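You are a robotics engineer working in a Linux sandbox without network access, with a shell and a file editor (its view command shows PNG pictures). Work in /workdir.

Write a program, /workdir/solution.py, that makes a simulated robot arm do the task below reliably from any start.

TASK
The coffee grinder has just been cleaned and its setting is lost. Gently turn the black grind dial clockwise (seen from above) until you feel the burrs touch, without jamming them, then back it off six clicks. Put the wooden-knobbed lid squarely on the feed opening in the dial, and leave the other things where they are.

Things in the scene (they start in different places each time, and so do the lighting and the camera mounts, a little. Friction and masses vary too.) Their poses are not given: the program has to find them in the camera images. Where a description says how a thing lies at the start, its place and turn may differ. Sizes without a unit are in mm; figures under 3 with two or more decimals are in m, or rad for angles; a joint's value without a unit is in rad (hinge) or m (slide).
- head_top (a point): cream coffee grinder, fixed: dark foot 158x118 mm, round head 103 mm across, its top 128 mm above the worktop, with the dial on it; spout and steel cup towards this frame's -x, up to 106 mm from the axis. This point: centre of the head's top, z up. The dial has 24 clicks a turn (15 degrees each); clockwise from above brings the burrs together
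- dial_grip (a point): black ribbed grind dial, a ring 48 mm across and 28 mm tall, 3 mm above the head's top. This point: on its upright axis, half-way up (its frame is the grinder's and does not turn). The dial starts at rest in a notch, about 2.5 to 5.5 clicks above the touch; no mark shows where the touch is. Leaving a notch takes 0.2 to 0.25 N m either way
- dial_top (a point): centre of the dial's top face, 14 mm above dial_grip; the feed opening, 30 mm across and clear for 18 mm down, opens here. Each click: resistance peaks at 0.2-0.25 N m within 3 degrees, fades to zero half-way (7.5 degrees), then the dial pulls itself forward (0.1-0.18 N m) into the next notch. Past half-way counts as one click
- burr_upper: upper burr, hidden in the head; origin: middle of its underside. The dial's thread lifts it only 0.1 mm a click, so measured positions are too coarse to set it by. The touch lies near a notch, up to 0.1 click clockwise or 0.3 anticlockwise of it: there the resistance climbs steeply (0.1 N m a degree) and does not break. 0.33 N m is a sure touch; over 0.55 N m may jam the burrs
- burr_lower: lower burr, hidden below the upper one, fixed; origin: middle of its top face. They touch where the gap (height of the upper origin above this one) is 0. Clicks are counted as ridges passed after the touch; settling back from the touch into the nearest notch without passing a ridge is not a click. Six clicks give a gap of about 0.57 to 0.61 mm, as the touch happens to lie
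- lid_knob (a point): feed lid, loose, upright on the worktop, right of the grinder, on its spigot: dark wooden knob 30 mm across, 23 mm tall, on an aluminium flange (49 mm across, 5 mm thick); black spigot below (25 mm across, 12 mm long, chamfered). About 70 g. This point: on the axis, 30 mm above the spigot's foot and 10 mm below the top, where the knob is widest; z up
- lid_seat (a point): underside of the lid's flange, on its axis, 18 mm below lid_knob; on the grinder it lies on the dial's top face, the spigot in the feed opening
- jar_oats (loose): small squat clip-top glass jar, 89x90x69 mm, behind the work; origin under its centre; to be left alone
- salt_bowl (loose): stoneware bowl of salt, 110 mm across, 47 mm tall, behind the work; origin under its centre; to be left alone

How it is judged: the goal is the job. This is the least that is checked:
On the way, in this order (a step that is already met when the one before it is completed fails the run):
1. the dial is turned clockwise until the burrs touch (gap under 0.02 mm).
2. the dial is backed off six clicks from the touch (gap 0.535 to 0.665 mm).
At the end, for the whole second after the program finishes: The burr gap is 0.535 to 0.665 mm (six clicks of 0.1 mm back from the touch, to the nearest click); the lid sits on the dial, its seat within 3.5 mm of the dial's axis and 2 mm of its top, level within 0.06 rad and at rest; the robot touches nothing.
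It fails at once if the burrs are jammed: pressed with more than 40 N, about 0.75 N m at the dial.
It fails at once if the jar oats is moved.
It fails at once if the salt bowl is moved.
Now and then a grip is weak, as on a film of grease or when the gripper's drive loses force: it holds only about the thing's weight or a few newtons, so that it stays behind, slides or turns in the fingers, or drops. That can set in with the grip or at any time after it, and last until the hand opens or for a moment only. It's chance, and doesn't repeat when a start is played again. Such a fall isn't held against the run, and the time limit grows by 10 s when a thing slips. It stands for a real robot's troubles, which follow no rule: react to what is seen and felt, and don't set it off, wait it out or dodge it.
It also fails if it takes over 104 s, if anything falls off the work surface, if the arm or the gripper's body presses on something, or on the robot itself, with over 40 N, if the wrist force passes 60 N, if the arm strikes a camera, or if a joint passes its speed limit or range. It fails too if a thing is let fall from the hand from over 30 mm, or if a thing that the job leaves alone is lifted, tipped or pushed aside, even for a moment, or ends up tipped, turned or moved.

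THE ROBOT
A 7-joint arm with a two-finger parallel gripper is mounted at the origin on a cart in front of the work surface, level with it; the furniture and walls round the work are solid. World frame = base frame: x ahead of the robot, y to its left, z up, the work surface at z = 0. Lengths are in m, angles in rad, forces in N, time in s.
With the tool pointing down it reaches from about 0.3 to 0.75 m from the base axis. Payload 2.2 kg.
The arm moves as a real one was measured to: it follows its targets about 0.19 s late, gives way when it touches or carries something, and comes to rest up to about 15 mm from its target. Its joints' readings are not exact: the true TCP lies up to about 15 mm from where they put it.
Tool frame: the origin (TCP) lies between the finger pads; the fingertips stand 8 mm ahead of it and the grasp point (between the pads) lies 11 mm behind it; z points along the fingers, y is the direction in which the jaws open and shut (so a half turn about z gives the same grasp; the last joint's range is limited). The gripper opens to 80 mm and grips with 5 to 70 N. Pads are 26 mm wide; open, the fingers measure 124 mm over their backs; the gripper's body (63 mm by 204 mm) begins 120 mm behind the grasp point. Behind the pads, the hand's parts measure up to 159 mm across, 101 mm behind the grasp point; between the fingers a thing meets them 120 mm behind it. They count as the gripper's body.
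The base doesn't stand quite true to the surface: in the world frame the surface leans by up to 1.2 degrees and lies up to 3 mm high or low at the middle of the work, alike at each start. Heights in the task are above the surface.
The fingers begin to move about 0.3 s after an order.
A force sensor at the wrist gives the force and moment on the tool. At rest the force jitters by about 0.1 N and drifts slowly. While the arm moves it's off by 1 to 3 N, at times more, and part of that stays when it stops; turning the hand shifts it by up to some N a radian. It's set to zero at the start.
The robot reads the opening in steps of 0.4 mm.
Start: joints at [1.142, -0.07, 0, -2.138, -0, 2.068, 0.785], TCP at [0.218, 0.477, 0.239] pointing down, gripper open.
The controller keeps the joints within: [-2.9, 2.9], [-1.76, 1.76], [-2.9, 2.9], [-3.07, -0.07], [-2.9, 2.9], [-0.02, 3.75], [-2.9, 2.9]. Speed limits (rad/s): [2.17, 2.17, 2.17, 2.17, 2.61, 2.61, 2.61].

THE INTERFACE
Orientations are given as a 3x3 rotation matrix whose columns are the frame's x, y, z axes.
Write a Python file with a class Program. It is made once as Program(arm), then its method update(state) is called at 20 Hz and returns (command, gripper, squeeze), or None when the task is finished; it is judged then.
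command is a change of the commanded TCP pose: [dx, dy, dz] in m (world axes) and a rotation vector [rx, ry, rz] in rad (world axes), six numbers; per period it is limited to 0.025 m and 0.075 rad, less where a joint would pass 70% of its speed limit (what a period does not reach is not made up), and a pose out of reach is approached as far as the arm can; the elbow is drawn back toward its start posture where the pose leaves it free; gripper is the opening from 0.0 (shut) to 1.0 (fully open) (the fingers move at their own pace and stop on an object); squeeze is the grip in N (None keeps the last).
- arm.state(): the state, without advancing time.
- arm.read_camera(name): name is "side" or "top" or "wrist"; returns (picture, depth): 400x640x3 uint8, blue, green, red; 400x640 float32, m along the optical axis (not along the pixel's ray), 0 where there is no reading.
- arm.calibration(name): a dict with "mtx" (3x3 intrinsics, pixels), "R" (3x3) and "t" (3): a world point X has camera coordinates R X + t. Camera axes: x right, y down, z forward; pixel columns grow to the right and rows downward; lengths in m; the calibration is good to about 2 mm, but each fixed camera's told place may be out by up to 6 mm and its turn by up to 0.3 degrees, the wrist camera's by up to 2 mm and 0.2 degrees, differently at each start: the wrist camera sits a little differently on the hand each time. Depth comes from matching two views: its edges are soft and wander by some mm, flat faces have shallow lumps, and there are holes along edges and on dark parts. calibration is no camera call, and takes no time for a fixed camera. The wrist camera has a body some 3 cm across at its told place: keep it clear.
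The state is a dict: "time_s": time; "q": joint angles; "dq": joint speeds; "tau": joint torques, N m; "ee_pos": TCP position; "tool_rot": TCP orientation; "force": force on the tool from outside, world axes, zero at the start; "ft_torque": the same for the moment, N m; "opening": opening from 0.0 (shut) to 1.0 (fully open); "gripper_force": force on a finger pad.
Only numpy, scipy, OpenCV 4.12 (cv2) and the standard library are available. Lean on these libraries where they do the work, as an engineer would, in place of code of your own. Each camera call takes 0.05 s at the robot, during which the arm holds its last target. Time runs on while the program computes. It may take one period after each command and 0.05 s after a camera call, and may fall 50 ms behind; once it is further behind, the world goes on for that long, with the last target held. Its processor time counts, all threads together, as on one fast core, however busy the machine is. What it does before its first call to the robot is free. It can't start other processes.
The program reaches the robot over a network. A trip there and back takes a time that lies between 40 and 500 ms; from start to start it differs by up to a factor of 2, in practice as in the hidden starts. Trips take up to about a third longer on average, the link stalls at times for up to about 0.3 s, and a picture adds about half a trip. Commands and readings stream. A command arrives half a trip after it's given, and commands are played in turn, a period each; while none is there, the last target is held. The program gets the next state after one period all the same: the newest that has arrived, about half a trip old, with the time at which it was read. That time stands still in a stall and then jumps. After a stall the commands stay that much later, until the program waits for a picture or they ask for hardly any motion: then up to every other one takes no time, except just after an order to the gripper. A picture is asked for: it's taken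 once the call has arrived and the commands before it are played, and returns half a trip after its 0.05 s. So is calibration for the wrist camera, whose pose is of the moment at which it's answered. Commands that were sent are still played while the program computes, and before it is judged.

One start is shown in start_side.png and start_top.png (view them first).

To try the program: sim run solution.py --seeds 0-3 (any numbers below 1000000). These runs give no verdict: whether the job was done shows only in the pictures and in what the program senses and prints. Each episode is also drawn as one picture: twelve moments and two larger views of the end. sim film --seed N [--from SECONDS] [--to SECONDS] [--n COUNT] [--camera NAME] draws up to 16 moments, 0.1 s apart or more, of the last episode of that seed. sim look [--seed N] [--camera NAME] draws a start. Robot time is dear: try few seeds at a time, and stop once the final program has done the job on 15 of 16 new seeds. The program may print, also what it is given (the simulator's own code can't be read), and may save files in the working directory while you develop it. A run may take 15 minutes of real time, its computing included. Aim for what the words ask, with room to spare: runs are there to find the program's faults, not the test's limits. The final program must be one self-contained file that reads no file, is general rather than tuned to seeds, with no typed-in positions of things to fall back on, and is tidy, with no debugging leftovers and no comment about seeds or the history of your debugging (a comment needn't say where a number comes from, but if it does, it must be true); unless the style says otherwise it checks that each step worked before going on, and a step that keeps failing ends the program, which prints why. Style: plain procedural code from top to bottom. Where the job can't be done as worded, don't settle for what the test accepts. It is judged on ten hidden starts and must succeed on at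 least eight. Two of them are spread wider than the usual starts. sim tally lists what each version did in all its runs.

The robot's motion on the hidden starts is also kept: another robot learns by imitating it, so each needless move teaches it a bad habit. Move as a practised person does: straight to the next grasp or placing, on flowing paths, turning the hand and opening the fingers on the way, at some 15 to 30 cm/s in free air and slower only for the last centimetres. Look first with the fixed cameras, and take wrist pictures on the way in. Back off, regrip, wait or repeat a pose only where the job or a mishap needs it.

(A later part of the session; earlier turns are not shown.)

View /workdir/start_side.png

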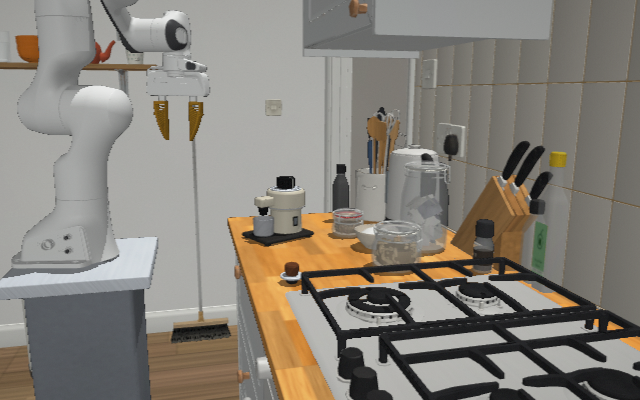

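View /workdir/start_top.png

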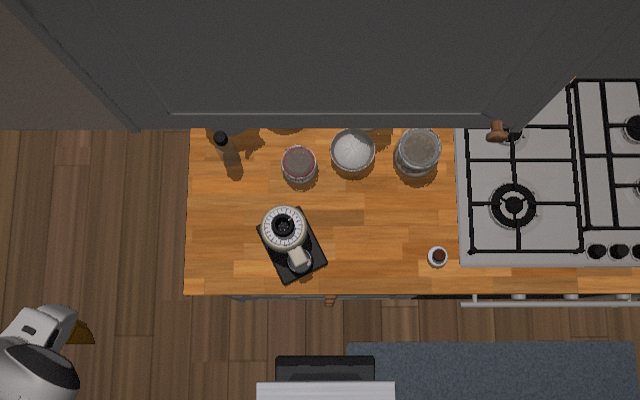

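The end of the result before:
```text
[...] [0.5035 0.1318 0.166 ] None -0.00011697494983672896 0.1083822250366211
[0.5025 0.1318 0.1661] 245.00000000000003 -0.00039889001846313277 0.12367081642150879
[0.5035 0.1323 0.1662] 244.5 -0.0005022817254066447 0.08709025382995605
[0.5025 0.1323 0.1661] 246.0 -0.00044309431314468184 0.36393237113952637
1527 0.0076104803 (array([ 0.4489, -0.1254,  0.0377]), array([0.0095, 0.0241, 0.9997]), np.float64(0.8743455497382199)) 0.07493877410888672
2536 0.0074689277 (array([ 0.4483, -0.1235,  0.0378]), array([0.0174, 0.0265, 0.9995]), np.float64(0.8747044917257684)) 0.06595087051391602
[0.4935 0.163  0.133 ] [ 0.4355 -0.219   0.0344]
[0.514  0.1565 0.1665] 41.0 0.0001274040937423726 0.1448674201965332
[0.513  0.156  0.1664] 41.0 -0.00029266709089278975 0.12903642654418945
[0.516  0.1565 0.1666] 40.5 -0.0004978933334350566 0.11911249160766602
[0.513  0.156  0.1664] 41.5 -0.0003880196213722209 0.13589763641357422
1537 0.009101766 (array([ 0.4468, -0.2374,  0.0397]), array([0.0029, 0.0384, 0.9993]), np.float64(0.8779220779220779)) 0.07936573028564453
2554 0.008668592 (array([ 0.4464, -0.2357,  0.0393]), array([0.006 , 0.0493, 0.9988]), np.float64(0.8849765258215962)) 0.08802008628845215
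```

```bash
cd /workdir; cat > p_move.py <<'E'


# ---------------------------------------------------------------- moving

def pointing_down(yaw):
    return Rotation.from_euler("z", yaw).as_matrix() @ np.diag([1.0, -1.0, -1.0])


def yaw_of(rot):
    return np.arctan2(rot[1, 0], rot[0, 0])


def wrap(angle):
    return (angle + np.pi) % (2 * np.pi) - np.pi


def turn_between(start, end):
    return Rotation.from_matrix(end @ start.T).as_rotvec()


def turned(rot, rotvec):
    return Rotation.from_rotvec(rotvec).as_matrix() @ rot


def connect(arm):
    """All that the program keeps about the robot: its latest readings, its aim and the camera's mount."""
    asked = arm.state()["time_s"]
    camera = arm.calibration("wrist")
    state = arm.state()
    pos, rot = state["ee_pos"].copy(), state["tool_rot"].copy()
    return SimpleNamespace(
        arm=arm, state=state, states=[state], pos=pos, rot=rot, aims=[(pos, rot)], sent=(pos, rot),
        trim=np.zeros(6), opening=FULL_OPENING, squeeze=20.0, lag=0.38,
        mtx=camera["mtx"], mount_rot=camera["R"] @ rot, mount_shift=camera["R"] @ pos + camera["t"])


def look_from_above(robot):
    camera = robot.arm.calibration("top")
    return make_view(*robot.arm.read_camera("top"), camera["mtx"], camera["R"], camera["t"])


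def look_from_wrist(robot):
    picture, depth = robot.arm.read_camera("wrist")
    robot.state = robot.arm.state()
    robot.aims += [robot.aims[-1]] * 4
    rot = robot.mount_rot @ robot.state["tool_rot"].T
    return make_view(picture, depth, robot.mtx, rot, robot.mount_shift - rot @ robot.state["ee_pos"])


def recent(robot, key, count):
    """Mean of the last few readings."""
    return np.mean([state[key] for state in robot.states[-count:]], axis=0)


def step(robot, pos, rot, free=True):
    """Aim at a pose for one period. In free air the arm's standing error is trimmed away."""
    robot.pos, robot.rot = pos, rot
    robot.aims.append((pos, rot))
    if free:
        then_pos, then_rot = robot.aims[max(-len(robot.aims), -1 - round(robot.lag / DT))]
        old_pos, old_rot = robot.aims[max(-len(robot.aims), -4 - round(robot.lag / DT))]
        error = np.r_[then_pos - robot.state["ee_pos"], turn_between(robot.state["tool_rot"], then_rot)]
        moving = np.r_[(pos - old_pos) / 0.012, turn_between(old_rot, rot) / 0.03]
        gain = 0.6 / robot.lag / (1 + moving ** 2) * [1, 1, 1, 0.6, 0.6, 0]
        limit = np.array([0.015] * 3 + [0.04] * 3)
        robot.trim = np.clip(robot.trim + gain * DT * error, -limit, limit)
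    target = pos + robot.trim[:3], turned(rot, robot.trim[3:])
    command = np.r_[target[0] - robot.sent[0], turn_between(robot.sent[1], target[1])]
    robot.sent = target
    yield command


def hold(robot, seconds, free=True):
    for _ in range(round(seconds / DT)):
        yield from step(robot, robot.pos, robot.rot, free)


def glide(robot, points, rot=None, speed=0.27, brake=0.45, stop=None):
    """Follow the Bezier curve from the present aim by these points, turning on the way.

    Returns False if it was cut short by stop()."""
    start_rot = robot.rot
    turn = turn_between(start_rot, start_rot if rot is None else rot)
    curve = BPoly(np.array([robot.pos, *points])[:, None], [0, 1])(np.linspace(0, 1, 100))
    along = np.r_[0, np.cumsum(np.linalg.norm(np.diff(curve, axis=0), axis=1))]
    length = max(along[-1], 0.3 * np.linalg.norm(turn), 1e-4)
    done, pace = 0.0, 0.0
    while done < length:
        pace = min(pace + 0.6 * DT, speed, np.sqrt(2 * brake * (length - done)) - brake * DT / 2)
        pace = max(pace, 0.008)
        done = min(done + pace * DT, length)
        share = done / length
        pos = np.array([np.interp(share * along[-1], along, curve[:, k]) for k in range(3)])
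        yield from step(robot, pos, turned(start_rot, turn * share * share * (3 - 2 * share)))
        if stop is not None and stop():
            return False
    return True


def set_fingers(robot, opening, squeeze=None):
    robot.opening = opening
    robot.squeeze = squeeze or robot.squeeze


def finger_gap(robot):
    return robot.state["opening"] * FULL_OPENING


def grip(robot, squeeze):
    """Close the fingers and return the width that they stopped at."""
    set_fingers(robot, 0.0, squeeze)
    yield from hold(robot, 0.5)
    for _ in range(60):
        yield from hold(robot, DT, free=False)
        if robot.state["gripper_force"] > 0.7 * squeeze or finger_gap(robot) < 0.003:
            break
    return finger_gap(robot)
E
cat > p_job.py <<'E'


def job(robot):
    view = look_from_above(robot)
    worktop = find_worktop(view)
    dial0 = find_head(view, worktop + HEAD_HEIGHT * UP, 0.4, 0.004) + DIAL_HEIGHT * UP
    lid = spot_lid(view, worktop)
    set_fingers(robot, 0.072)
    yield from glide(robot, [dial0 + 0.055 * UP], pointing_down(20 * DEG))
    yield from hold(robot, 0.2)
    view = look_from_wrist(robot)
    dial = find_dial(view, dial0)
    print(dial, find_mark(view, dial) / DEG)
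    yield from glide(robot, [np.r_[dial[:2], robot.pos[2] - 0.01], dial - 0.015 * UP], speed=0.15, brake=0.2)
    print(robot.state["time_s"], (yield from grip(robot, 40)), robot.state["time_s"], robot.state["ee_pos"])
    yield from hold(robot, 0.3, False)
    bias = recent(robot, "ft_torque", 20)[2]
    view = look_from_wrist(robot); d = find_dial(view, dial); print(d, find_mark(view, d) / DEG)
    yaw = yaw_of(robot.rot)
    for _ in range(400):
        yaw -= 6 * DEG * DT
        yield from step(robot, robot.pos, pointing_down(yaw), False)
        if recent(robot, "ft_torque", 2)[2] - bias > 0.33:
            break
    yield from hold(robot, 1, False)
    view = look_from_wrist(robot); d = find_dial(view, dial); print(d, find_mark(view, d) / DEG)
    for _ in range(95):
        yaw += DEG
        yield from step(robot, robot.pos, pointing_down(yaw), False)
    yield from hold(robot, 1, False)
    view = look_from_wrist(robot); d = find_dial(view, dial); print(d, find_mark(view, d) / DEG)
    set_fingers(robot, 0.066)
    yield from hold(robot, 1, False)
    view = look_from_wrist(robot); d = find_dial(view, dial); print(d, find_mark(view, d) / DEG)
    lid = lid + dial - dial0
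    yield from glide(robot, [robot.pos + 0.08 * UP, robot.pos + 0.08 * UP, lid + 0.2 * UP, lid + 0.05 * UP], pointing_down(20 * DEG))
    yield from hold(robot, 0.2)
    view = look_from_wrist(robot)
    o = view.points - lid; r = np.hypot(o[..., 0], o[..., 1]); z = np.median(view.points[(r < .06) & (r > .04) & (o[..., 2] < 0), 2])
    p = view.points[(r < .05) & (view.points[..., 2] > z + .008) & (view.points[..., 2] < z + .05)]
    lid, axis, q = fit_lid(p, np.r_[p.mean(0)[:2], z + .03], UP); print(lid, axis, q)
    yield from glide(robot, [np.r_[lid[:2], robot.pos[2] - 0.01], lid], speed=0.15, brake=0.2)
    print(robot.state["time_s"], (yield from grip(robot, 20)), robot.state["time_s"], robot.state["ee_pos"])
    yield from glide(robot, [lid + 0.2 * UP, dial + 0.08 * UP, dial + 0.05 * UP])
    yield from hold(robot, 0.2)
    view = look_from_wrist(robot); d = find_dial(view, dial); print(d, robot.state["ee_pos"])
    yield from glide(robot, [dial + 0.017 * UP], speed=0.03)
    yield from hold(robot, 0.6, False)
    view = look_from_wrist(robot)
    set_fingers(robot, 0.06)
    yield from hold(robot, 0.8, False)
    yield from glide(robot, [dial + 0.06 * UP])
    yield from hold(robot, 0.3)
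    view = look_from_wrist(robot)


class Program:
    def __init__(self, arm):
        self.robot = connect(arm)
        self.steps = job(self.robot)

    def update(self, state):
        robot = self.robot
        robot.state = state
        robot.states.append(state)
        try:
            command = next(self.steps)
        except StopIteration:
            return None
        except Failed as reason:
            print("Stopped:", reason)
            return None
        return command, robot.opening / FULL_OPENING, robot.squeeze
E
cat > p_dev.py <<'E'

import pickle, time, traceback
np.set_printoptions(suppress=True,linewidth=200,precision=4)
_V=[];_L=[];_mv=make_view;_cur=[None]
def make_view(*a):
    _V.append((a,_cur[0].state if _cur[0] else None)); return _mv(*a)
_P=Program
class Program(_P):
    def update(s,st):
        _cur[0]=r=s.robot
        try: out=_P.update(s,st)
        except Exception: traceback.print_exc(); print(traceback.format_exc()); out=None
        _L.append((st,r.pos.copy(),r.rot.copy(),r.trim.copy(),r.opening))
        if out is None:
            name="data/%s_%d.pkl"%(TAG,abs(_V[0][0][4][1])*1e5);print("saved",name)
            pickle.dump((_V,_L),open(name,"wb"))
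        return out
E
cat > mk.sh <<'E'
cat p_see.py p_move.py p_job.py > solution.py
(cat solution.py; echo "TAG='$1'"; cat p_dev.py; [ -n "$2" ] && cat $2) > dev.py
true
E
sh mk.sh r1; sim run dev.py --seeds 0-1
```

```text
seed 0: ran (29.2 s, 1.41 s of it while the program computed)
  peaks (forces smoothed over 0.04 s; joint_speed as a share of its limit): {'wrist_N': 6.91, 'joint_speed': 0.35}
  printed:
    [0.5035 0.1332 0.1657] 245.5
    4.8667 0.04473242236024844 5.675 [0.5066 0.1336 0.1508]
    [0.5015 0.1317 0.1651] 244.5
    [0.501  0.1337 0.1651] 242.49999999999997
    [0.502  0.1307 0.1644] 332.5
    [0.502  0.1312 0.166 ] 335.5
    [ 0.4493 -0.1242  0.0379] [0.0154 0.0264 0.9995] 0.8826185101580135
    20.0083 0.026617639751552794 20.95 [ 0.4492 -0.1247  0.0387]
    [0.5045 0.1312 0.1653] [0.5033 0.1307 0.2112]
    saved data/r1_56542.pkl
seed 1: ran (36.87 s, 1.62 s of it while the program computed)
  peaks (forces smoothed over 0.04 s; joint_speed as a share of its limit): {'wrist_N': 9.52, 'joint_speed': 0.26}
  printed:
    [0.5147 0.1577 0.1662] 41.0
    5.2 0.04436273291925466 6.0 [0.517  0.1556 0.151 ]
    [0.5122 0.1562 0.1658] 41.0
    [0.5147 0.1572 0.1657] 348.5
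    [0.5112 0.1552 0.1654] 84.5
    [0.5112 0.1552 0.166 ] 85.5
    [ 0.4484 -0.2349  0.0389] [0.0107 0.018  0.9998] 0.8599562363238512
    27.5417 0.026617639751552794 28.4917 [ 0.4491 -0.2347  0.0397]
    [0.5157 0.1552 0.1656] [0.5135 0.1589 0.2135]
    saved data/r1_53159.pkl
seed 0 drawn, picture: /workdir/pics/film_10_0.png
seed 1 drawn, picture: /workdir/pics/film_10_1.png
2 run
```

```bash
cd /workdir; cat > lg.py <<'E'
import sys,pickle
from solution import *
np.set_printoptions(suppress=True,linewidth=200)
V,L=pickle.load(open(sys.argv[1],'rb'));a,b,n=float(sys.argv[2]),float(sys.argv[3]),int(sys.argv[4])
for st,p,R,tr,op in L[::n]:
  if a<=st['time_s']<=b: print("%.2f"%st['time_s'],(p*1000).round(0),((st['ee_pos']-p)*1000).round(1),"%.1f %.1f"%(yaw_of(R)/DEG,yaw_of(st['tool_rot'])/DEG),(st['tool_rot'][:2,2]/DEG).round(1),st['force'].round(1),"%.3f"%st['ft_torque'][2],"%.0f %.1f %.1f"%(op*1000,st['opening']*80,st['gripper_force']))
E
cat > pl.py <<'E'
import sys,pickle
from solution import *
ims=[]
for f in sys.argv[1:]:
  V,L=pickle.load(open(f,'rb'));I=np.full((420,1800,3),255,'u1')
  L=[l for l in L if l[0]['ee_pos'][2]>.13 and l[0]['opening']>.45 and l[0]['opening']<.62]
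  t=np.array([l[0]['time_s'] for l in L]);m=np.array([l[0]['ft_torque'][2] for l in L]);y=np.array([yaw_of(l[0]['tool_rot']) for l in L])/DEG;yc=np.array([yaw_of(l[2]) for l in L])/DEG
  F=np.array([np.hypot(*l[0]['force'][:2]) for l in L])
  for k in np.arange(-.4,.61,.1): cv2.line(I,(0,int(250-400*k)),(1800,int(250-400*k)),(200,200,200) if abs(k)>.01 else (0,0,0))
  for k in range(0,25): cv2.line(I,(k*45,0),(k*45,420),(230,230,230))
  for k in range(-6,7): cv2.line(I,(1500+k*60,0),(1500+k*60,420),(230,230,230))
  def P(x,v,c): cv2.polylines(I,[np.c_[x,250-400*v].astype('i4')],False,c,1,cv2.LINE_AA)
  P((t-t[0])*45,m,(0,0,200));P((t-t[0])*45,y/200,(200,0,0));P((t-t[0])*45,yc/200,(200,200,0));P((t-t[0])*45,F/50,(0,150,0));P(1500+(y-y[0])*4,m,(0,0,200))
  cv2.putText(I,f,(10,20),0,.6,(0,0,0));ims.append(I)
cv2.imwrite('a.png',np.vstack(ims))
E
python3 pl.py data/r1*; python3 lg.py data/r1_56542.pkl 3 10 2; python3 lg.py data/r1_56542.pkl 18 30 3
```

View /workdir/a.png

View /workdir/pics/film_10_1.png

```text
3.04 [483. 150. 213.] [-51.8  60.5   9. ] 20.2 26.8 [-0.1  0.9] [ 1.6 -0.9  1.2] -0.014 72 72.1 0.0
3.14 [489. 142. 212.] [-45.   47.4   7.4] 20.0 23.8 [0.1 1.1] [ 1.7 -1.7 -0. ] -0.023 72 72.1 0.0
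3.24 [493. 137. 212.] [-36.3  33.6   5.8] 20.0 21.6 [0.2 1. ] [ 2.4 -2.2  0.2] -0.025 72 72.1 0.0
3.34 [494. 136. 212.] [-26.3  20.1   4.4] 20.0 20.3 [0.4 0.8] [ 2.2 -2.6 -0.6] -0.012 72 72.1 0.0
3.44 [494. 136. 212.] [-17.6   9.2   3. ] 20.0 19.7 [0.4 0.5] [ 1.9 -1.8  0.4] -0.021 72 72.1 0.0
3.54 [494. 136. 212.] [-11.2   1.9   1.7] 20.0 19.5 [0.4 0.2] [ 2.4 -1.6 -1.1] -0.028 72 72.1 0.0
4.03 [496. 135. 208.] [-6.8 -1.1  2.5] 20.0 19.6 [ 0.4 -0.4] [ 1.6 -1.  -0.2] -0.012 72 72.1 0.0
4.12 [500. 134. 198.] [-10.3  -0.1  12.4] 20.0 19.6 [ 0.4 -0.4] [ 1.7 -1.2 -0.1] -0.004 72 72.1 0.0
4.22 [502. 134. 186.] [-12.4   0.4  25.1] 20.0 19.6 [ 0.4 -0.4] [ 1.7 -1.2 -0.1] -0.023 72 72.1 0.0
4.33 [503. 133. 175.] [-12.8   0.3  35.4] 20.0 19.6 [ 0.4 -0.4] [ 1.2 -1.  -0. ] 0.002 72 72.1 0.0
4.42 [503. 133. 166.] [-10.6  -0.8  41.3] 20.0 19.6 [ 0.6 -0.5] [ 1.  -1.1  0.4] -0.013 72 72.1 0.0
4.53 [503. 133. 159.] [-6.5 -1.9 41. ] 20.0 19.7 [ 0.8 -0.6] [ 2.1 -0.8  0.4] -0.017 72 72.1 0.0
4.62 [504. 133. 154.] [-2.5 -2.5 35.1] 20.0 19.7 [ 0.7 -0.8] [ 2.4 -1.8  0. ] -0.017 72 72.1 0.0
4.72 [504. 133. 152.] [ 0.4 -2.5 26.4] 20.0 19.7 [ 0.6 -0.9] [ 2.2 -1.2 -0.2] -0.010 72 72.1 0.0
4.83 [504. 133. 151.] [ 2.1 -2.1 16.8] 20.0 19.7 [ 0.3 -1. ] [ 2.1 -1.2 -1.1] -0.017 72 72.1 0.0
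4.92 [504. 133. 151.] [ 2.9 -1.6  9.6] 20.0 19.7 [ 0.2 -1. ] [ 2.3 -1.1 -0.5] -0.006 0 72.1 0.0
5.02 [504. 133. 151.] [ 3.3 -1.1  4.3] 20.0 19.7 [ 0. -1.] [ 2.  -1.5 -0.7] -0.006 0 72.1 0.0
5.12 [504. 133. 151.] [ 3.4 -0.7  1.6] 20.0 19.7 [-0.1 -0.9] [ 1.3 -1.4 -0.7] -0.026 0 72.1 0.0
5.22 [504. 133. 151.] [ 3.3 -0.3  1. ] 20.0 19.7 [-0.2 -0.9] [ 1.7 -1.5 -0. ] -0.019 0 72.1 0.0
5.32 [504. 133. 151.] [ 3.3 -0.   1. ] 20.0 19.7 [-0.2 -0.8] [ 1.8 -1.5 -0.1] -0.023 0 72.1 0.0
5.41 [504. 133. 151.] [3.3 0.2 0.9] 20.0 19.7 [-0.2 -0.7] [ 1.6 -1.2 -0.1] -0.030 0 67.3 0.0
5.52 [504. 133. 151.] [3.2 0.4 0.7] 20.0 19.7 [-0.2 -0.6] [ 1.6 -1.6  0.2] -0.017 0 57.3 0.0
5.62 [504. 133. 151.] [3.  0.5 0.2] 20.0 19.7 [-0.2 -0.5] [ 1.8 -1.6  0.5] -0.028 0 46.6 3.4
5.72 [504. 133. 151.] [3.  0.4 0.1] 20.0 19.7 [-0.2 -0.5] [ 0.9 -1.6  2.3] -0.039 0 44.7 40.0
5.83 [504. 133. 151.] [3.  0.4 0.1] 20.0 19.7 [-0.2 -0.5] [ 0.9 -1.8  2.6] -0.033 0 44.7 40.0
5.92 [504. 133. 151.] [3.  0.4 0.1] 20.0 19.7 [-0.2 -0.5] [ 1.  -1.7  2.7] -0.012 0 44.7 40.0
6.39 [504. 133. 151.] [3.  0.4 0.1] 19.4 19.7 [-0.2 -0.4] [ 1.  -1.9  2.6] -0.023 0 44.7 40.0
6.49 [504. 133. 151.] [3.  0.4 0.1] 18.8 19.7 [-0.2 -0.4] [ 1.  -1.7  2.5] -0.029 0 44.7 40.0
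6.58 [504. 133. 151.] [3.1 0.4 0.1] 18.2 19.7 [-0.2 -0.4] [ 1.  -1.7  2.7] -0.006 0 44.7 40.0
6.67 [504. 133. 151.] [3.  0.3 0.1] 17.6 19.7 [-0.2 -0.4] [ 0.9 -1.5  2.7] -0.019 0 44.7 40.0
6.78 [504. 133. 151.] [3.1 0.3 0.1] 17.0 19.6 [-0.2 -0.4] [ 0.7 -1.4  2.7] -0.016 0 44.7 40.0
6.89 [504. 133. 151.] [3.1 0.3 0.1] 16.4 19.5 [-0.2 -0.3] [ 0.8 -1.4  3. ] -0.025 0 44.7 40.0
6.99 [504. 133. 151.] [3.1 0.3 0.1] 15.8 19.1 [-0.2 -0.3] [ 0.9 -1.2  2.7] -0.015 0 44.7 40.0
7.08 [504. 133. 151.] [3.1 0.2 0.1] 15.2 18.7 [-0.2 -0.3] [ 0.9 -1.4  2.6] -0.023 0 44.7 40.0
7.18 [504. 133. 151.] [3.1 0.2 0.1] 14.6 18.1 [-0.2 -0.3] [ 0.7 -1.1  2.9] 0.001 0 44.7 40.0
7.28 [504. 133. 151.] [3.1 0.2 0.1] 14.0 17.6 [-0.2 -0.2] [ 1.3 -1.3  2.5] 0.079 0 44.7 40.0
7.39 [504. 133. 151.] [3.1 0.1 0.1] 13.4 17.1 [-0.3 -0.2] [ 1.1 -1.6  2.9] 0.142 0 44.7 40.0
7.49 [504. 133. 151.] [3.1 0.1 0.1] 12.8 16.7 [-0.3 -0.2] [ 1.3 -1.7  2.7] 0.201 0 44.7 40.0
7.59 [504. 133. 151.] [3.1 0.  0.1] 12.2 16.2 [-0.3 -0.2] [ 1.5 -1.7  2.4] 0.240 0 44.7 40.0
7.69 [504. 133. 151.] [3.1 0.  0.1] 11.6 15.7 [-0.3 -0.2] [ 1.5 -1.5  2.7] 0.282 0 44.7 40.0
7.79 [504. 133. 151.] [ 3.2 -0.   0.1] 11.3 15.2 [-0.3 -0.2] [ 1.6 -1.5  2.5] 0.351 0 44.7 40.0
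7.88 [504. 133. 151.] [ 3.1 -0.1  0.1] 11.3 14.8 [-0.3 -0.2] [ 1.5 -1.9  3. ] 0.397 0 44.7 40.0
7.99 [504. 133. 151.] [ 3.2 -0.1  0.1] 11.3 14.2 [-0.3 -0.2] [ 1.6 -2.2  2.2] 0.262 0 44.7 40.0
8.09 [504. 133. 151.] [ 3.2 -0.2  0.1] 11.3 13.4 [-0.3 -0.2] [ 1.8 -1.4  2.4] 0.076 0 44.7 40.0
8.19 [504. 133. 151.] [ 3.2 -0.2  0.1] 11.3 13.0 [-0.3 -0.2] [ 1.8 -1.5  2.5] 0.033 0 44.7 40.0
8.29 [504. 133. 151.] [ 3.2 -0.2  0.1] 11.3 12.7 [-0.3 -0.2] [ 1.7 -1.8  2.5] 0.022 0 44.7 40.0
8.39 [504. 133. 151.] [ 3.2 -0.2  0.1] 11.3 12.7 [-0.3 -0.2] [ 1.5 -2.   2.9] 0.038 0 44.7 40.0
8.49 [504. 133. 151.] [ 3.2 -0.2  0.1] 11.3 12.6 [-0.3 -0.2] [ 1.7 -1.9  2.7] 0.066 0 44.7 40.0
8.59 [504. 133. 151.] [ 3.2 -0.2  0.1] 11.3 12.6 [-0.3 -0.2] [ 1.6 -1.9  2.8] 0.044 0 44.7 40.0
8.69 [504. 133. 151.] [ 3.2 -0.3  0.1] 11.3 12.6 [-0.3 -0.2] [ 1.5 -1.9  2.8] 0.042 0 44.7 40.0
8.78 [504. 133. 151.] [ 3.2 -0.2  0.1] 12.3 12.6 [-0.3 -0.2] [ 1.7 -1.8  2.7] 0.027 0 44.7 40.0
9.18 [504. 133. 151.] [ 3.2 -0.3  0.1] 14.3 12.6 [-0.3 -0.1] [ 1.6 -2.   2.9] 0.055 0 44.7 40.0
9.28 [504. 133. 151.] [ 3.2 -0.2  0. ] 16.3 12.6 [-0.3 -0.1] [ 1.5 -1.8  3. ] 0.053 0 44.7 40.0
9.38 [504. 133. 151.] [ 3.2 -0.2  0.1] 18.3 12.6 [-0.3 -0.1] [ 1.9 -2.7  2.9] 0.033 0 44.7 40.0
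9.45 [504. 133. 151.] [ 3.2 -0.2  0.1] 20.3 12.9 [-0.3 -0.1] [ 1.7 -2.6  2.9] -0.032 0 44.7 40.0
9.57 [504. 133. 151.] [ 3.2 -0.1  0.1] 22.3 14.4 [-0.3 -0.1] [ 1.5 -2.8  2.5] -0.042 0 44.7 40.0
9.68 [504. 133. 151.] [3.1 0.  0.1] 24.3 16.1 [-0.3 -0.1] [ 1.3 -3.1  3.1] 0.010 0 44.7 40.0
9.78 [504. 133. 151.] [3.1 0.1 0.1] 26.3 17.7 [-0.3 -0.1] [ 1.2 -2.6  2.7] -0.035 0 44.7 40.0
9.88 [504. 133. 151.] [3.1 0.3 0.1] 28.3 19.4 [-0.3 -0.1] [ 1.  -2.   2.9] -0.273 0 44.7 40.0
9.97 [504. 133. 151.] [3.1 0.3 0.1] 30.3 20.9 [-0.3 -0.1] [ 0.3 -2.   2.8] -0.449 0 44.7 40.0
18.12 [ 456. -109.  136.] [15.1 65.1 54.9] 24.4 48.0 [-1.   1.2] [ 0.6 -0.4 -0.5] -0.020 66 66.2 0.0
18.28 [ 454. -118.  113.] [ 8.6 45.  62.7] 21.2 37.4 [-0.6  1.1] [ 2.  -1.1  0.4] -0.014 66 66.2 0.0
18.43 [ 454. -120.   97.] [ 2.9 24.9 58.3] 20.2 29.4 [-0.1  1. ] [ 0.5 -1.2  1. ] -0.031 66 66.2 0.0
18.58 [ 454. -121.   89.] [-1.5 10.7 41.6] 20.0 24.3 [0.  0.7] [ 1.  -1.   0.1] -0.024 66 66.2 0.0
18.73 [ 454. -121.   88.] [-3.7  4.9 20.6] 20.0 21.9 [-0.2  0.3] [ 1.6 -1.2 -0.3] -0.012 66 66.2 0.0
18.88 [ 454. -121.   88.] [-4.1  3.2  6.4] 20.0 21.1 [-0.4  0.1] [ 2.3 -1.  -0.5] -0.011 66 66.2 0.0
19.31 [ 451. -123.   79.] [-1.   4.4  8.7] 20.0 20.8 [-0.5  0. ] [ 1.8 -1.2 -0.2] -0.023 66 66.2 0.0
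19.46 [ 450. -124.   63.] [ 0.6  5.5 25.5] 20.0 20.8 [-0.4 -0. ] [ 1.7 -1.1 -0.2] -0.006 66 66.2 0.0
19.61 [ 449. -124.   50.] [ 2.1  4.5 37. ] 20.0 20.6 [-0.2 -0.1] [ 2.4 -0.4  0.3] -0.036 66 66.2 0.0
19.76 [ 449. -124.   42.] [ 2.3  1.7 35.3] 20.0 20.4 [ 0.1 -0.3] [ 1.5 -1.5  0.6] -0.005 66 66.2 0.0
19.91 [ 449. -124.   38.] [ 0.8 -0.2 23.2] 20.0 20.2 [-0.  -0.5] [ 1.6 -1.6 -0.1] -0.015 66 66.2 0.0
20.06 [ 449. -124.   38.] [-0.1 -1.1 10.4] 20.0 20.2 [-0.3 -0.7] [ 2.1 -1.1 -1.1] -0.032 0 66.2 0.0
20.21 [ 449. -124.   38.] [-0.8 -1.3  3. ] 20.0 20.3 [-0.4 -0.7] [ 1.5 -1.1 -0.2] -0.004 0 66.2 0.0
20.36 [ 449. -124.   38.] [-1.1 -1.3  0.7] 20.0 20.3 [-0.5 -0.7] [ 1.7 -1.3 -0.3] -0.016 0 66.2 0.0
20.51 [ 449. -124.   38.] [-0.9 -1.3  0.8] 20.0 20.2 [-0.5 -0.6] [ 2.  -1.4 -0.2] -0.029 0 64.0 0.0
20.66 [ 449. -124.   38.] [-0.6 -1.1  0.8] 20.0 20.2 [-0.4 -0.6] [ 2.1 -1.4 -0.4] -0.008 0 50.3 0.0
20.80 [ 449. -124.   38.] [-0.3 -0.9  0.8] 20.0 20.1 [-0.3 -0.5] [ 2.1 -1.3 -0. ] -0.019 0 36.2 0.0
20.95 [ 449. -124.   39.] [-0.1 -0.5 -0.7] 20.0 20.1 [-0.3 -0.5] [ 1.9 -1.4  0.1] -0.024 0 26.6 20.0
21.11 [ 449. -124.   53.] [ -0.2  -1.  -14.2] 20.0 20.1 [-0.3 -0.5] [ 1.7 -1.3  0.5] -0.028 0 26.6 20.0
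21.26 [ 450. -120.   80.] [ -1.   -4.7 -40.9] 20.0 20.1 [-0.3 -0.5] [ 1.7 -1.2  0.8] -0.028 0 26.6 20.0
21.41 [ 453. -108.  117.] [ -2.8 -16.8 -76.8] 20.0 20.1 [-0.2 -0.5] [ 1.6 -0.5 -1.6] -0.008 0 26.6 20.0
21.56 [457. -87. 151.] [  -3.6  -37.3 -100.1] 20.0 20.2 [ 0.3 -0.5] [ 1.1 -1.2 -3.3] -0.022 0 26.6 20.0
21.71 [463. -58. 179.] [ -5.7 -59.9 -99.8] 20.0 20.7 [ 0.2 -0.2] [ 1.3 -2.1 -2.5] -0.015 0 26.6 20.0
21.85 [470. -25. 200.] [ -7.7 -80.6 -83.9] 20.0 20.8 [ 0.4 -0. ] [ 3.6 -2.2  0.8] -0.012 0 26.6 20.0
22.01 [478.  12. 216.] [-10.5 -92.2 -59.9] 20.0 21.0 [ 0.7 -0.2] [ 2.  -0.8  0.1] -0.023 0 26.6 20.0
22.16 [486.  50. 225.] [-13.9 -98.2 -41.9] 20.0 21.1 [ 1.  -0.3] [ 0.8 -0.8 -1.4] -0.025 0 26.6 20.0
22.31 [494.  87. 229.] [-16.  -98.1 -26.6] 20.0 21.2 [ 1.2 -0.4] [ 2.2 -0.6 -0.3] -0.015 0 26.6 20.0
22.45 [499. 113. 227.] [-16.2 -89.2 -12.1] 20.0 21.2 [ 1.4 -0.4] [ 1.7 -0.4 -0.7] -0.009 0 26.6 20.0
22.60 [503. 129. 222.] [-14.4 -67.4   3.3] 20.0 21.2 [ 1.7 -0.3] [ 0.2 -0.5  0.4] -0.030 0 26.6 20.0
22.74 [504. 133. 216.] [-10.1 -39.8  11.8] 20.0 21.2 [ 1.7 -0.2] [ 1.4 -0.2  0.7] -0.006 0 26.6 20.0
22.91 [504. 133. 216.] [ -5.4 -14.2   7.8] 20.0 21.2 [1.3 0.1] [ 1.6 -0.   0.3] -0.014 0 26.6 20.0
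23.06 [504. 133. 214.] [-3.5 -3.9  2.2] 20.0 21.1 [0.6 0.3] [ 1.3 -1.1 -0.6] -0.004 0 26.6 20.0
23.59 [504. 133. 210.] [ 1.2 -2.4  2.6] 20.0 20.8 [0.2 0.5] [ 2.1 -1.1 -0.8] -0.011 0 26.6 20.0
23.73 [504. 133. 205.] [ 1.1 -2.1  7.1] 20.0 20.9 [0.2 0.5] [ 1.6 -1.3 -0.9] -0.015 0 26.6 20.0
23.89 [504. 133. 201.] [ 0.7 -1.5 10.2] 20.0 20.9 [0.  0.5] [ 1.9 -1.2 -1.1] -0.019 0 26.6 20.0
24.04 [504. 133. 196.] [-0.3 -0.6 11.7] 20.0 20.8 [-0.3  0.5] [ 1.6 -0.9 -1.3] -0.027 0 26.6 20.0
24.06 [504. 133. 192.] [-0.5 -0.5 15.8] 20.0 20.8 [-0.4  0.5] [ 1.8 -1.  -1.7] -0.010 0 26.6 20.0
24.34 [504. 133. 187.] [-2.5  1.  13.7] 20.0 20.8 [-1.1  0.5] [ 1.9 -1.7 -0.6] 0.003 0 26.6 20.0
24.49 [504. 133. 183.] [-3.1  1.2 16.1] 20.0 20.8 [-1.3  0.5] [ 1.7 -1.4 -0.9] -0.019 0 26.6 20.0
24.63 [504. 133. 183.] [-3.4  1.2 15.1] 20.0 20.7 [-1.5  0.4] [ 1.7 -0.9 -0.8] -0.015 0 26.6 20.0
24.79 [504. 133. 183.] [-2.6  1.9 12.7] 20.0 20.7 [-1.5  0.5] [ 0.9 -1.4  3.6] -0.009 0 26.6 20.0
24.93 [504. 133. 183.] [-2.1  2.  12.6] 20.0 20.7 [-1.4  0.5] [ 0.4 -1.2  4.4] -0.006 0 26.6 20.0
25.09 [504. 133. 183.] [-1.5  2.1 12.3] 20.0 20.6 [-1.2  0.6] [ 0.2 -1.7  5.3] 0.007 0 26.6 20.0
25.69 [504. 133. 183.] [-1.6  2.1 12.3] 20.0 20.6 [-1.2  0.6] [ 0.2 -1.8  5.5] 0.012 60 26.6 20.0
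25.84 [504. 133. 183.] [-1.6  2.1 12.3] 20.0 20.6 [-1.2  0.6] [ 0.2 -1.8  5.5] 0.015 60 26.6 20.0
25.99 [504. 133. 183.] [-1.5  2.1 12.3] 20.0 20.6 [-1.2  0.6] [ 0.2 -1.9  5.3] 0.006 60 26.6 20.0
26.14 [504. 133. 183.] [-1.   2.3 11.9] 20.0 20.6 [-1.1  0.7] [ 2.5 -1.6  0.3] -0.005 60 29.9 0.1
26.29 [504. 133. 183.] [-0.9  2.5  6.9] 20.0 20.6 [-1.1  0.7] [ 1.7 -1.  -0.6] -0.022 60 43.6 0.0
26.44 [504. 133. 184.] [-1.5  2.9  2.3] 20.0 20.6 [-1.3  0.7] [ 1.7 -1.5 -0.2] -0.018 60 57.7 0.0
26.59 [504. 133. 198.] [ -1.5   3.1 -11.7] 20.0 20.6 [-1.4  0.7] [ 1.5 -1.5  0.1] -0.008 60 59.9 0.0
26.74 [504. 133. 216.] [ -1.5   3.1 -30.4] 20.0 20.6 [-1.4  0.7] [ 1.5 -1.4 -0.1] -0.016 60 59.9 0.0
26.89 [504. 133. 225.] [ -0.5   3.  -37.5] 20.0 20.6 [-1.2  0.7] [ 1.2 -0.9 -1.4] -0.014 60 59.9 0.0
26.92 [504. 133. 226.] [  0.2   3.2 -37. ] 20.0 20.6 [-1.1  0.7] [ 1.4 -0.9 -1.4] -0.031 60 59.9 0.0
27.19 [504. 133. 226.] [  6.8   3.8 -11.7] 20.0 20.6 [0.5 0.9] [ 1.3 -1.   1.5] -0.009 60 59.9 0.0
27.34 [504. 133. 226.] [ 6.9  3.6 -5.3] 20.0 20.6 [0.8 0.9] [ 2.  -0.8 -0. ] -0.024 60 59.9 0.0
```

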